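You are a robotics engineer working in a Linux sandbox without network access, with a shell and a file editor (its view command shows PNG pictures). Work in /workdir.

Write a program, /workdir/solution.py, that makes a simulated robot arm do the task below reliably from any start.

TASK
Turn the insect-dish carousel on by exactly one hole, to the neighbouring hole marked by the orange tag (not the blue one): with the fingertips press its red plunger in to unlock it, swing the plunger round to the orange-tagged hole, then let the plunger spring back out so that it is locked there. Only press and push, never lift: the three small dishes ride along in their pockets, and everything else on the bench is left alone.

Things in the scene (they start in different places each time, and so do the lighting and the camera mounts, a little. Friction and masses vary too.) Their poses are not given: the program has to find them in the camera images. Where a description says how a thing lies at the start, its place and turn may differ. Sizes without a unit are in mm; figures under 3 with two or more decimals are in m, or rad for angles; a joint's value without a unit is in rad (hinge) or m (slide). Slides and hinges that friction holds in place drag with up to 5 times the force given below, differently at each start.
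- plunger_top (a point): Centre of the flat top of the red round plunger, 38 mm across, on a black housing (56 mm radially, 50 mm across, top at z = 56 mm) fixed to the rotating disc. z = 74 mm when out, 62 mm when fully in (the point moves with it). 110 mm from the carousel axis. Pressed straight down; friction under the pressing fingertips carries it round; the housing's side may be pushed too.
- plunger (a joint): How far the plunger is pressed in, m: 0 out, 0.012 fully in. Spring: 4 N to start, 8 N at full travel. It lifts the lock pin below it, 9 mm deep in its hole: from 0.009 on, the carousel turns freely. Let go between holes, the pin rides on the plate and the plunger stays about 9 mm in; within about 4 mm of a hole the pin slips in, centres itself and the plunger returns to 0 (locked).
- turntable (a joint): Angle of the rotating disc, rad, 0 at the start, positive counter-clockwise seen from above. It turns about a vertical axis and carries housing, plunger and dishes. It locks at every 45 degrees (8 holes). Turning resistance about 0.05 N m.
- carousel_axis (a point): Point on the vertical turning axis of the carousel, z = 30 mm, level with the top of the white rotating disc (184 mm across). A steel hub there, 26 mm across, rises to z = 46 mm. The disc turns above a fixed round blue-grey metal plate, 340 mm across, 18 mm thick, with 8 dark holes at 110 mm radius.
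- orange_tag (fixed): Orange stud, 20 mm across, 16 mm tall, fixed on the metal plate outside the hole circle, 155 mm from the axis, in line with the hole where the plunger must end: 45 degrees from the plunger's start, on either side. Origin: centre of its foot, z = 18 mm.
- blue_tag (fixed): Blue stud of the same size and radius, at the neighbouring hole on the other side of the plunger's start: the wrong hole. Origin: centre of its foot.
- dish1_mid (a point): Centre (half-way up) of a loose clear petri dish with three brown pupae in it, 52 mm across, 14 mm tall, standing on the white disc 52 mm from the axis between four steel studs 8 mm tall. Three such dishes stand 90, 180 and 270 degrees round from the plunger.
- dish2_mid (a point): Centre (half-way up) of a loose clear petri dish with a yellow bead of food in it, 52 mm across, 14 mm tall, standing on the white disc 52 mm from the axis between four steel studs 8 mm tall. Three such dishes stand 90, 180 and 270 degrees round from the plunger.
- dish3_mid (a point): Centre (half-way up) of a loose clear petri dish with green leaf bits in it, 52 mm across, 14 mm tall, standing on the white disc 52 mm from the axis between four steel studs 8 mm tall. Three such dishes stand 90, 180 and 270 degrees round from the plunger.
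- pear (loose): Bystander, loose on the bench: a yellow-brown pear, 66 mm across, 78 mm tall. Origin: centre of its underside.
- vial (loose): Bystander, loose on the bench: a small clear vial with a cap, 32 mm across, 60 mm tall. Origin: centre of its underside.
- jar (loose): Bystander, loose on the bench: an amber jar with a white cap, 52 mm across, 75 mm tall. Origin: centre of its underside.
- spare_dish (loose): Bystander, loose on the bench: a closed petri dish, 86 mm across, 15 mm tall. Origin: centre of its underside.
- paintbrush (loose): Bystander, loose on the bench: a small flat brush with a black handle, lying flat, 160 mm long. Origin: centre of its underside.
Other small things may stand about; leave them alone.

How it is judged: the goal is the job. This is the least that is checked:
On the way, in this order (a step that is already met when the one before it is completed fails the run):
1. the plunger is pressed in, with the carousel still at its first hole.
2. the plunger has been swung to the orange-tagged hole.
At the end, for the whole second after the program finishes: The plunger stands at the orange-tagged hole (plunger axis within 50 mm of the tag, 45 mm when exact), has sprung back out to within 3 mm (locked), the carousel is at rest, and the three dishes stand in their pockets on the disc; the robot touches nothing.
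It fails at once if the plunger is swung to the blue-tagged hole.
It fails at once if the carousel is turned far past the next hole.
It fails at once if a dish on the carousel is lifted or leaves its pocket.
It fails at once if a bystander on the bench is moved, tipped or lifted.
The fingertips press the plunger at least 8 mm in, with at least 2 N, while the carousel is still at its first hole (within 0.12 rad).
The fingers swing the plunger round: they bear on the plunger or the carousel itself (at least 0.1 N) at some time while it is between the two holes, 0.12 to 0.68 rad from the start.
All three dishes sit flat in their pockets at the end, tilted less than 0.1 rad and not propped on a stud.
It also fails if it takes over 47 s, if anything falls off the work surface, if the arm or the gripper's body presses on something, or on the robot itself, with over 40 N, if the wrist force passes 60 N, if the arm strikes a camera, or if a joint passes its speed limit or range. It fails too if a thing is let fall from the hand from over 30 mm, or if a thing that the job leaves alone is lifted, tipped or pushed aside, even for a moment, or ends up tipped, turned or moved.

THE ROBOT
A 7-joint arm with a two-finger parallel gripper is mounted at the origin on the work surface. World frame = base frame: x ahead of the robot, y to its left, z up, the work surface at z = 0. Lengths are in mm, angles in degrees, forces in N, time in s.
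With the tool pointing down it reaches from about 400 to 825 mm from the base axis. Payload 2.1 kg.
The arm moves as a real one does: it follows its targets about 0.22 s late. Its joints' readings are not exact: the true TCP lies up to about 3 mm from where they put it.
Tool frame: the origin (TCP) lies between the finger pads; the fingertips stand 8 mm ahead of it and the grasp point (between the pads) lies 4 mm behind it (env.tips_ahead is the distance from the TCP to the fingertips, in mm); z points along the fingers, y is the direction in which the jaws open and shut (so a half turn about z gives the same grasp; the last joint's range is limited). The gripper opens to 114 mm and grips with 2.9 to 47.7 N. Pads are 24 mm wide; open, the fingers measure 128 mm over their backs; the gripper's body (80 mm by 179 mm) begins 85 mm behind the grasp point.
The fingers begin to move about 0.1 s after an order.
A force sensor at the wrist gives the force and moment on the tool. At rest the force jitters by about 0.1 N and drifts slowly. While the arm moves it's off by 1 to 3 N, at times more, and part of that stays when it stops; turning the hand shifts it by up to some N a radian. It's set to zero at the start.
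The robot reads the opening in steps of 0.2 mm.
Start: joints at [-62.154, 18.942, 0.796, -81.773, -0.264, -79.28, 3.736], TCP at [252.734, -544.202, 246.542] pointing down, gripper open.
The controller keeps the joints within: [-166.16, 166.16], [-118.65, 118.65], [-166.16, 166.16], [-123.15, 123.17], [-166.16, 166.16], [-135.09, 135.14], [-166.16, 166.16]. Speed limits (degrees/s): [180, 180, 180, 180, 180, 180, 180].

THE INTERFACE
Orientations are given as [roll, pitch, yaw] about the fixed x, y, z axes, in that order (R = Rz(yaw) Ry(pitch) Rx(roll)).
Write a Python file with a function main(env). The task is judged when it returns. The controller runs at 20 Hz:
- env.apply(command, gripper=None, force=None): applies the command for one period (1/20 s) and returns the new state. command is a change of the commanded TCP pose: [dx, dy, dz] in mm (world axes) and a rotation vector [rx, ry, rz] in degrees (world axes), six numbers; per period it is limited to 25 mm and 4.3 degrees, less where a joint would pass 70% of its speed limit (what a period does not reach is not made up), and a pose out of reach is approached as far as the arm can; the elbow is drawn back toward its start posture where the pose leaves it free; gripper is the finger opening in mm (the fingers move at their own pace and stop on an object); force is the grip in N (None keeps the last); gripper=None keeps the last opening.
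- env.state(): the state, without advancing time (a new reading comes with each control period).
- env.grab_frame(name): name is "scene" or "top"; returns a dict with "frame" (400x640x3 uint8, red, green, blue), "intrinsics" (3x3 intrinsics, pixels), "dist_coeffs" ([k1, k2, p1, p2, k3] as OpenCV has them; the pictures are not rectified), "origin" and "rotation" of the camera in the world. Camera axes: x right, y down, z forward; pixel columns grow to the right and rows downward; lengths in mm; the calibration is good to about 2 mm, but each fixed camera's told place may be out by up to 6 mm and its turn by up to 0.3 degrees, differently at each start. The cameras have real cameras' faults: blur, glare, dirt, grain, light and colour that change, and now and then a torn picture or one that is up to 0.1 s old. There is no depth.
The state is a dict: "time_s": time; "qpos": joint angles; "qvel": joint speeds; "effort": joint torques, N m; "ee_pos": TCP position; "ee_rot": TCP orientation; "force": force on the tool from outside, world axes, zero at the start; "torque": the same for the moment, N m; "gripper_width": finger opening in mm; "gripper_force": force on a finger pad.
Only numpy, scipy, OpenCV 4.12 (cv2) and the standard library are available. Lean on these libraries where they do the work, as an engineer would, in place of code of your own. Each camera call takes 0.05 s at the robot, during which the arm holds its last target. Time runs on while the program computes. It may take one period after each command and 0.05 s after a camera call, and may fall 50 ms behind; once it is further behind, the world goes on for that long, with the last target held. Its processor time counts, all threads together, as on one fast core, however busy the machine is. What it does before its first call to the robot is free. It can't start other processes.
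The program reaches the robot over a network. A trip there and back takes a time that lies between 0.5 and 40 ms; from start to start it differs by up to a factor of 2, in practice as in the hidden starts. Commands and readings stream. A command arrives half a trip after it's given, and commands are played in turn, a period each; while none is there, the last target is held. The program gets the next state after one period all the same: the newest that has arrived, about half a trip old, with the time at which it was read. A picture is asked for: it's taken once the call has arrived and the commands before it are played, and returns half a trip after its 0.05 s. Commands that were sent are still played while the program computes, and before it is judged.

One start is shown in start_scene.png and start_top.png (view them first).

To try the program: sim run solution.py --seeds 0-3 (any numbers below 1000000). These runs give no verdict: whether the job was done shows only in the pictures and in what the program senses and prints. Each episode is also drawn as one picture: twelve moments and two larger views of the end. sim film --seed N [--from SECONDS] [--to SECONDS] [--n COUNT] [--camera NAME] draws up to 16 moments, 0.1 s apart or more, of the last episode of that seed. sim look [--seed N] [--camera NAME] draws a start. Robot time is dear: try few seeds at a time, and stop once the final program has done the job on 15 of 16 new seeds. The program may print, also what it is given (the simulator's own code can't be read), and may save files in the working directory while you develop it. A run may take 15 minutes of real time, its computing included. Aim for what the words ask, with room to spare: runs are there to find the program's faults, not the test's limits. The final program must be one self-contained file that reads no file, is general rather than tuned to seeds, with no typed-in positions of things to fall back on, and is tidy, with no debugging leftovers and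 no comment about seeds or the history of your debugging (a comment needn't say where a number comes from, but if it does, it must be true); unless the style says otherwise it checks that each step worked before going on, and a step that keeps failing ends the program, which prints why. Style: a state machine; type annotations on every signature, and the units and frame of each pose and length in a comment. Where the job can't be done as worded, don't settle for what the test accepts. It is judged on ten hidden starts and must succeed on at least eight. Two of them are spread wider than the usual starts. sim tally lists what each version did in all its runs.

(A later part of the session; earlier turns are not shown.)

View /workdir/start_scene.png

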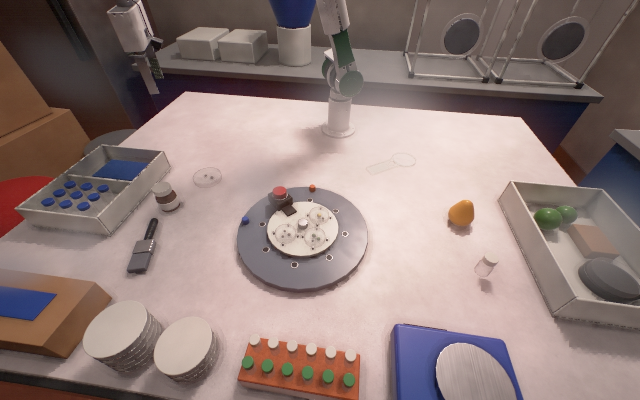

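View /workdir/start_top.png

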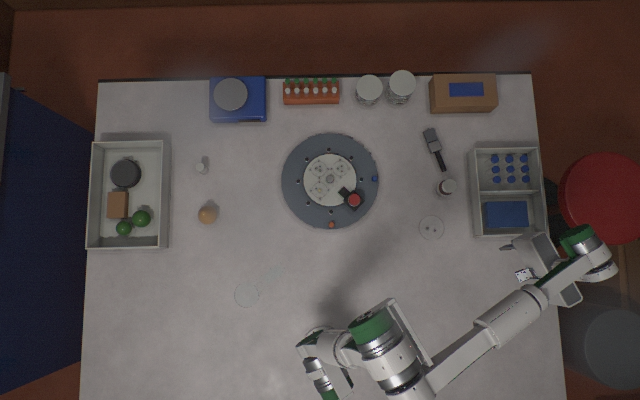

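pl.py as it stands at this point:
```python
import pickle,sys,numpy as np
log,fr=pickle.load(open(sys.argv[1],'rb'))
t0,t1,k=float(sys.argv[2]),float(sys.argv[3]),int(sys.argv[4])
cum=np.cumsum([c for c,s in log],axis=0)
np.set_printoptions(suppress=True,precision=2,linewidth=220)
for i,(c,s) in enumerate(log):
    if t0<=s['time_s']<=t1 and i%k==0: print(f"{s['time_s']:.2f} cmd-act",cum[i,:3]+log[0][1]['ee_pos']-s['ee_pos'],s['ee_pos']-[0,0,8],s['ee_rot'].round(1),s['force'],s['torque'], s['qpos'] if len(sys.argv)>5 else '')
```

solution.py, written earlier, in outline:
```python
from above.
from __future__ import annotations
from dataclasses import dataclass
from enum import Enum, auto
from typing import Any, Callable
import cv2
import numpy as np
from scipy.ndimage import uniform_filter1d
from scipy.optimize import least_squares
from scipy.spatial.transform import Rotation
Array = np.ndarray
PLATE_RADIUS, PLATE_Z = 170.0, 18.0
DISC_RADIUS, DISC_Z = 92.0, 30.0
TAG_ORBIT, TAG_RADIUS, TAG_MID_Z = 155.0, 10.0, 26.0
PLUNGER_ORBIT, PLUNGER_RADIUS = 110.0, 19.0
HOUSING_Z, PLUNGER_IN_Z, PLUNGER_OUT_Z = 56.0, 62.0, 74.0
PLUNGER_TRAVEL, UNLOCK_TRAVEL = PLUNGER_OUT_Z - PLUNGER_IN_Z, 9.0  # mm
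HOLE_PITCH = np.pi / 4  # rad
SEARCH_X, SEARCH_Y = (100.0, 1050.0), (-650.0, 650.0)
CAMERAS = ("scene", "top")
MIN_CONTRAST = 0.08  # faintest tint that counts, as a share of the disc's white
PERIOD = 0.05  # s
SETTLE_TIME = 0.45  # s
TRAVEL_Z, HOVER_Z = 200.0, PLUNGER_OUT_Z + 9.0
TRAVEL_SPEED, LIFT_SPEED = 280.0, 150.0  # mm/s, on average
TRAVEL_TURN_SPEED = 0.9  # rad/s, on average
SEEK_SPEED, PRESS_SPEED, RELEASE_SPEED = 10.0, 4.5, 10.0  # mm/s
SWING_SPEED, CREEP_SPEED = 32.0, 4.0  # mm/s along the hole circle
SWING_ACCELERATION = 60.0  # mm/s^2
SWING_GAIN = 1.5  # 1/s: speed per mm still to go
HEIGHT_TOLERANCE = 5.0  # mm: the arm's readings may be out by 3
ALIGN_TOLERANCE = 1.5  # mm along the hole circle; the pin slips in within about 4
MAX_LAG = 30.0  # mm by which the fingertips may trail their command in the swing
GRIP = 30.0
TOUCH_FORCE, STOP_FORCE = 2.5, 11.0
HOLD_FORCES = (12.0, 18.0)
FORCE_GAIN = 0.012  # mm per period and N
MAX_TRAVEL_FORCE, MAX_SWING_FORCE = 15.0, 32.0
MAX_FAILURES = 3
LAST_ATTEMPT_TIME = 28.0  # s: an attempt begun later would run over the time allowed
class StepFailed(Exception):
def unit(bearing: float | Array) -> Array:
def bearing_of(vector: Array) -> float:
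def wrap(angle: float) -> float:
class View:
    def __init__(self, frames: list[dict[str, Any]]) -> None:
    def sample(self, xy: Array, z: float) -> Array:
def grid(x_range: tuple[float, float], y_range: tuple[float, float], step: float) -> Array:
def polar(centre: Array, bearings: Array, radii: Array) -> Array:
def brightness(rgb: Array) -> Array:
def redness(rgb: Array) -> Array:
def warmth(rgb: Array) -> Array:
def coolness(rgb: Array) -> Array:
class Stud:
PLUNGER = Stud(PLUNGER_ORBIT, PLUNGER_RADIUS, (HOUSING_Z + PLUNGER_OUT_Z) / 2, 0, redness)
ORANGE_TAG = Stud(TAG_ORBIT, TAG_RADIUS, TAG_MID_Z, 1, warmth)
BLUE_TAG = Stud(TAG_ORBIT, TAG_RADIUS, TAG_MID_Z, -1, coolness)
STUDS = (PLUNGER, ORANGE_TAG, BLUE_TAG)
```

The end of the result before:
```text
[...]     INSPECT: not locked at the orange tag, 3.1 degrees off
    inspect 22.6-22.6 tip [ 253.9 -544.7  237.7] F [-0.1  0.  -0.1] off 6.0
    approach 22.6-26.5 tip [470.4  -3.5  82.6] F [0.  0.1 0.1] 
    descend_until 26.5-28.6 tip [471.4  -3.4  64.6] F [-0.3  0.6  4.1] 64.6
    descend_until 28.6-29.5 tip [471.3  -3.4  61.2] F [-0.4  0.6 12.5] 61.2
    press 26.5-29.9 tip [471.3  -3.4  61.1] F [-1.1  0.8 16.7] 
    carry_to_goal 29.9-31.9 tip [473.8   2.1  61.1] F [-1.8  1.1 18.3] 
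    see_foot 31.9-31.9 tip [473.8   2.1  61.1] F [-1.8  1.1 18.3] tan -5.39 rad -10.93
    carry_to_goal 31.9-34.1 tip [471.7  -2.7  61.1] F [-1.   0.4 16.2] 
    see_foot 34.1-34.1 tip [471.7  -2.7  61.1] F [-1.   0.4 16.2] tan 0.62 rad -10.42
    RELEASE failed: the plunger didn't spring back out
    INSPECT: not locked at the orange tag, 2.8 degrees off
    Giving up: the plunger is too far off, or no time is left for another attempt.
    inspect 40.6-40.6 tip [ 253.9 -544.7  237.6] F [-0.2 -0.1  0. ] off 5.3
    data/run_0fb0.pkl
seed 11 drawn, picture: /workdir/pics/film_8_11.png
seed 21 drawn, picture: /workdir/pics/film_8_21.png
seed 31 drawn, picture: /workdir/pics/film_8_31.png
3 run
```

```bash
cd /workdir; cat > vf.py <<'E'
import pickle,sys,cv2,numpy as np
from solution import *
def load(p):
    log,fr=pickle.load(open(p,'rb'))
    return log,[(fr[i][0],fr[i][1],View([f[2] for f in fr[i:i+3]])) for i in range(0,len(fr),3)]
if __name__=='__main__':
  rows=[]
  for p in sys.argv[1:]:
    log,vs=load(p)
    c=find_carousel({n:v for n,t,v in vs[:2]}); a=c.axis_seen_by['scene']; row=[]
    for i,(n,t,v) in enumerate([x for x in vs if x[0]=='scene'][:5]):
        g=a+110*unit(c.start if i==0 else c.goal)
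        im=np.clip(v.sample(g+grid((-60,60),(-60,60),.4),56)*1.3,0,255).astype(np.uint8).copy()
        f=find_plunger_foot(v,g)
        if f is not None:
            q=(f-g+60)/.4; cv2.ellipse(im,(int(q[1]),int(q[0])),(47,47),0,0,180,(0,255,0),1)
        row.append(im)
    rows.append(np.hstack(row+[row[0]*0]*(5-len(row))))
  cv2.imwrite('v.png',np.vstack(rows)[:,:,::-1])
E
python3 vf.py data/run_0fb0.pkl data/run_9cee.pkl data/run_9c9d.pkl data/run_000.pkl; python3 pl.py data/run_9cee.pkl 4 7.2 3;  python3 pl.py data/run_9c9d.pkl 11.5 16.2 3
```

View /workdir/v.png

```text
4.06 cmd-act [  1.22   3.3  -32.06] [522.37  44.46 193.77] [179.8  -0.2  44.9] [-1.01 -0.07  0.99] [ 0.02 -0.01 -0.01] 
4.21 cmd-act [  1.49   6.29 -44.35] [522.09  41.48 172.26] [179.9  -0.1  44.6] [-0.39 -0.74  0.41] [ 0.02  0.01 -0.01] 
4.36 cmd-act [  1.33   6.99 -44.42] [522.26  40.78 142.38] [179.9  -0.   44.6] [-0.39  0.65  0.66] [ 0.02 -0.01 -0.01] 
4.51 cmd-act [  1.6    6.86 -30.89] [521.99  40.9  112.84] [179.9   0.   44.6] [ 0.55 -0.58  0.1 ] [ 0.02 -0.01 -0.02] 
4.66 cmd-act [  2.04   6.84 -12.32] [521.55  40.92  93.14] [180.    0.   44.6] [-1.11  0.85 -0.77] [-0.   -0.01 -0.01] 
4.81 cmd-act [ 1.71  5.06 -5.16] [521.88  42.7   85.99] [179.9   0.   44.8] [-0.2  -0.09  0.12] [ 0.03 -0.01 -0.01] 
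4.96 cmd-act [ 2.13  3.68 -2.85] [521.46  44.09  83.68] [180.    0.   44.9] [-0.31  0.42  0.07] [ 0.02 -0.01 -0.02] 
5.11 cmd-act [ 3.41  3.19 -1.42] [520.18  44.57  82.25] [-179.9    0.1   45. ] [-0.21  0.3   0.12] [ 0.03 -0.01 -0.  ] 
5.26 cmd-act [ 3.63  2.97 -1.1 ] [520.1   44.82  82.  ] [-179.9    0.1   45. ] [-0.47  0.43 -0.03] [ 0.02 -0.01 -0.01] 
5.41 cmd-act [ 3.98  2.14 -0.91] [521.2   45.88  82.61] [180.   -0.   45.1] [-0.63  0.32  0.25] [ 0.02 -0.01 -0.  ] 
5.56 cmd-act [ 2.98  0.04 -1.4 ] [522.73  48.06  83.39] [180.   -0.2  45.3] [-0.48 -0.01  0.25] [-0.   -0.01 -0.01] 
5.71 cmd-act [ 2.04  0.18 -1.91] [523.67  47.92  83.9 ] [179.9  -0.2  45.3] [-0.28  0.25 -0.13] [ 0.01 -0.02 -0.01] 
5.86 cmd-act [ 1.9   2.   -2.04] [523.81  46.1   84.03] [179.9  -0.2  45.1] [-0.22 -0.05 -0.01] [ 0.03 -0.02 -0.01] 
6.01 cmd-act [ 1.85  2.65 -2.11] [523.86  45.44  84.1 ] [179.9  -0.2  45. ] [-0.46 -0.02  0.02] [ 0.02 -0.02 -0.01] 
6.16 cmd-act [ 1.85  2.77 -2.13] [523.86  45.33  84.12] [179.9  -0.2  45. ] [-0.65  0.05  0.12] [ 0.02 -0.02  0.  ] 
6.31 cmd-act [ 0.86  2.62 -2.67] [523.79  45.31  84.1 ] [179.9  -0.1  45. ] [-0.67 -0.16 -0.25] [ 0.03 -0.02  0.  ] 
6.46 cmd-act [ 0.51  2.51 -2.86] [523.09  45.27  83.73] [180.  -0.  45.] [-0.67  0.05  0.06] [ 0.03 -0.02 -0.  ] 
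6.61 cmd-act [ 1.32  2.64 -2.65] [522.28  45.14  83.52] [180.   0.  45.] [-0.57  0.06 -0.33] [ 0.02 -0.02 -0.01] 
6.76 cmd-act [ 1.89  2.71 -2.25] [521.7   45.07  83.12] [-180.    0.   45.] [-0.63  0.13  0.04] [ 0.02 -0.02 -0.01] 
6.91 cmd-act [ 2.28  2.77 -1.95] [521.32  45.01  82.82] [-180.    0.   45.] [-0.64 -0.01 -0.14] [ 0.03 -0.01 -0.01] 
7.06 cmd-act [ 2.06  2.73 -2.05] [521.53  45.05  82.93] [-180.    0.   45.] [-0.6  -0.03 -0.05] [ 0.03 -0.02 -0.01] 
11.56 cmd-act [ 4.   -2.94 -4.99] [ 518.6  -228.67   60.88] [179.9  -0.1  -8.7] [-1.63  0.87 15.48] [0.23 0.27 0.02] 
11.71 cmd-act [ 3.78 -1.91 -4.99] [ 520.24 -232.93   60.88] [179.9  -0.1  -6.3] [-1.48  1.27 15.28] [0.24 0.26 0.03] 
11.86 cmd-act [ 3.36 -0.73 -4.99] [ 521.75 -236.42   60.88] [179.9  -0.1  -4.3] [-1.65  1.03 15.18] [0.24 0.24 0.02] 
12.01 cmd-act [ 2.92  0.32 -4.98] [ 522.98 -239.05   60.87] [179.9  -0.1  -2.8] [-1.49  1.25 15.03] [0.23 0.24 0.03] 
12.16 cmd-act [ 2.54  1.1  -4.99] [ 523.9  -240.89   60.87] [179.9  -0.1  -1.7] [-1.59  1.09 14.76] [0.2  0.26 0.02] 
12.31 cmd-act [ 2.15  1.84 -4.98] [ 524.65 -242.29   60.87] [179.8  -0.   -0.8] [-1.4   0.76 14.44] [0.19 0.26 0.02] 
12.46 cmd-act [ 1.89  2.34 -4.98] [ 525.2  -243.33   60.87] [179.7  -0.   -0.2] [-1.74  0.98 14.36] [0.21 0.24 0.02] 
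12.61 cmd-act [ 1.89  2.35 -4.97] [ 525.48 -243.86   60.86] [179.8  -0.1   0.1] [-1.69  1.08 14.77] [0.22 0.26 0.04] 
12.76 cmd-act [ 1.6   3.13 -4.97] [ 525.77 -244.43   60.86] [179.9  -0.1   0.3] [-1.57  1.21 14.93] [0.24 0.22 0.04] 
12.91 cmd-act [ 1.52  3.28 -4.97] [ 525.85 -244.57   60.86] [179.9  -0.1   0.5] [-1.62  1.03 14.86] [0.24 0.22 0.03] 
13.06 cmd-act [ 1.51  3.31 -4.96] [ 525.87 -244.61   60.85] [179.9  -0.1   0.5] [-1.81  0.92 15.03] [0.24 0.22 0.03] 
13.36 cmd-act [ 1.75  2.89 -4.98] [ 525.88 -244.65   60.87] [179.9  -0.1   0.5] [-1.84  1.03 14.86] [0.23 0.23 0.03] 
13.51 cmd-act [ 1.4   3.49 -4.96] [ 525.93 -244.73   60.85] [179.9  -0.1   0.5] [-1.68  1.1  14.84] [0.26 0.23 0.05] 
13.66 cmd-act [ 1.11  4.01 -4.98] [ 525.93 -244.73   60.87] [179.9  -0.1   0.3] [-1.38  0.98 14.31] [0.17 0.14 0.07] 
13.81 cmd-act [ 0.84  4.53 -5.  ] [ 525.91 -244.72   60.89] [179.8  -0.1   0.1] [-0.79  0.68 13.01] [0.11 0.01 0.1 ] 
13.96 cmd-act [ 0.56  5.06 -5.03] [ 525.9  -244.72   60.92] [179.7  -0.1  -0.1] [-0.64  0.29 11.82] [ 0.08 -0.02  0.09] 
14.11 cmd-act [ 0.3   5.59 -5.07] [ 525.88 -244.73   60.94] [179.7  -0.1  -0.4] [-0.5   0.14 10.42] [ 0.05 -0.    0.08] 
14.26 cmd-act [ 0.03  6.13 -5.17] [ 525.86 -244.73   60.97] [179.6  -0.2  -0.8] [-0.69 -0.01  9.57] [0.02 0.01 0.07] 
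14.41 cmd-act [-0.24  6.65 -5.23] [ 525.85 -244.73   60.96] [179.5  -0.2  -1. ] [-0.7   0.46 10.28] [0.05 0.   0.06] 
14.56 cmd-act [-0.48  7.17 -5.25] [ 525.82 -244.72   60.92] [179.5  -0.2  -1.3] [-0.8   0.4  11.08] [0.01 0.02 0.07] 
14.71 cmd-act [-0.72  7.72 -5.26] [ 525.78 -244.72   60.91] [179.4  -0.2  -1.6] [-0.67  0.33 12.05] [-0.02  0.04  0.06] 
14.86 cmd-act [-0.97  8.26 -5.26] [ 525.77 -244.74   60.9 ] [179.4  -0.3  -2. ] [-0.76 -0.14 12.85] [-0.03  0.03  0.07] 
15.01 cmd-act [-1.21  8.8  -5.24] [ 525.73 -244.74   60.88] [179.4  -0.3  -2.3] [-0.77 -0.1  13.75] [-0.03  0.05  0.08] 
15.16 cmd-act [-1.35  9.19 -5.21] [ 525.61 -244.58   60.86] [179.4  -0.3  -2.6] [-0.52 -0.24 14.63] [-0.02  0.03  0.1 ] 
15.31 cmd-act [-1.3   9.15 -5.2 ] [ 525.3  -244.01   60.85] [179.4  -0.3  -2.9] [-0.4   0.02 15.68] [-0.01  0.04  0.1 ] 
15.46 cmd-act [-1.28  9.16 -5.19] [ 525.02 -243.47   60.84] [179.4  -0.3  -3.2] [-0.76 -0.14 15.52] [-0.01  0.05  0.1 ] 
15.61 cmd-act [ 1.93  2.48 -5.2 ] [ 524.74 -242.93   60.85] [179.4  -0.3  -3.5] [-0.97  0.02 15.46] [-0.01  0.05  0.1 ] 
15.76 cmd-act [ 2.03  2.28 -5.22] [ 524.64 -242.74   60.87] [179.5  -0.2  -3.7] [-0.81 -0.02 14.19] [0.02 0.03 0.09] 
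15.91 cmd-act [ 1.98  2.34 -5.19] [ 524.7  -242.79   60.84] [179.7   0.   -3.7] [-2.5   1.05 15.53] [0.31 0.35 0.1 ] 
16.06 cmd-act [ 1.8   2.66 -5.19] [ 524.87 -243.12   60.84] [179.7   0.   -3.7] [-2.54  1.51 15.64] [0.32 0.38 0.11]
```

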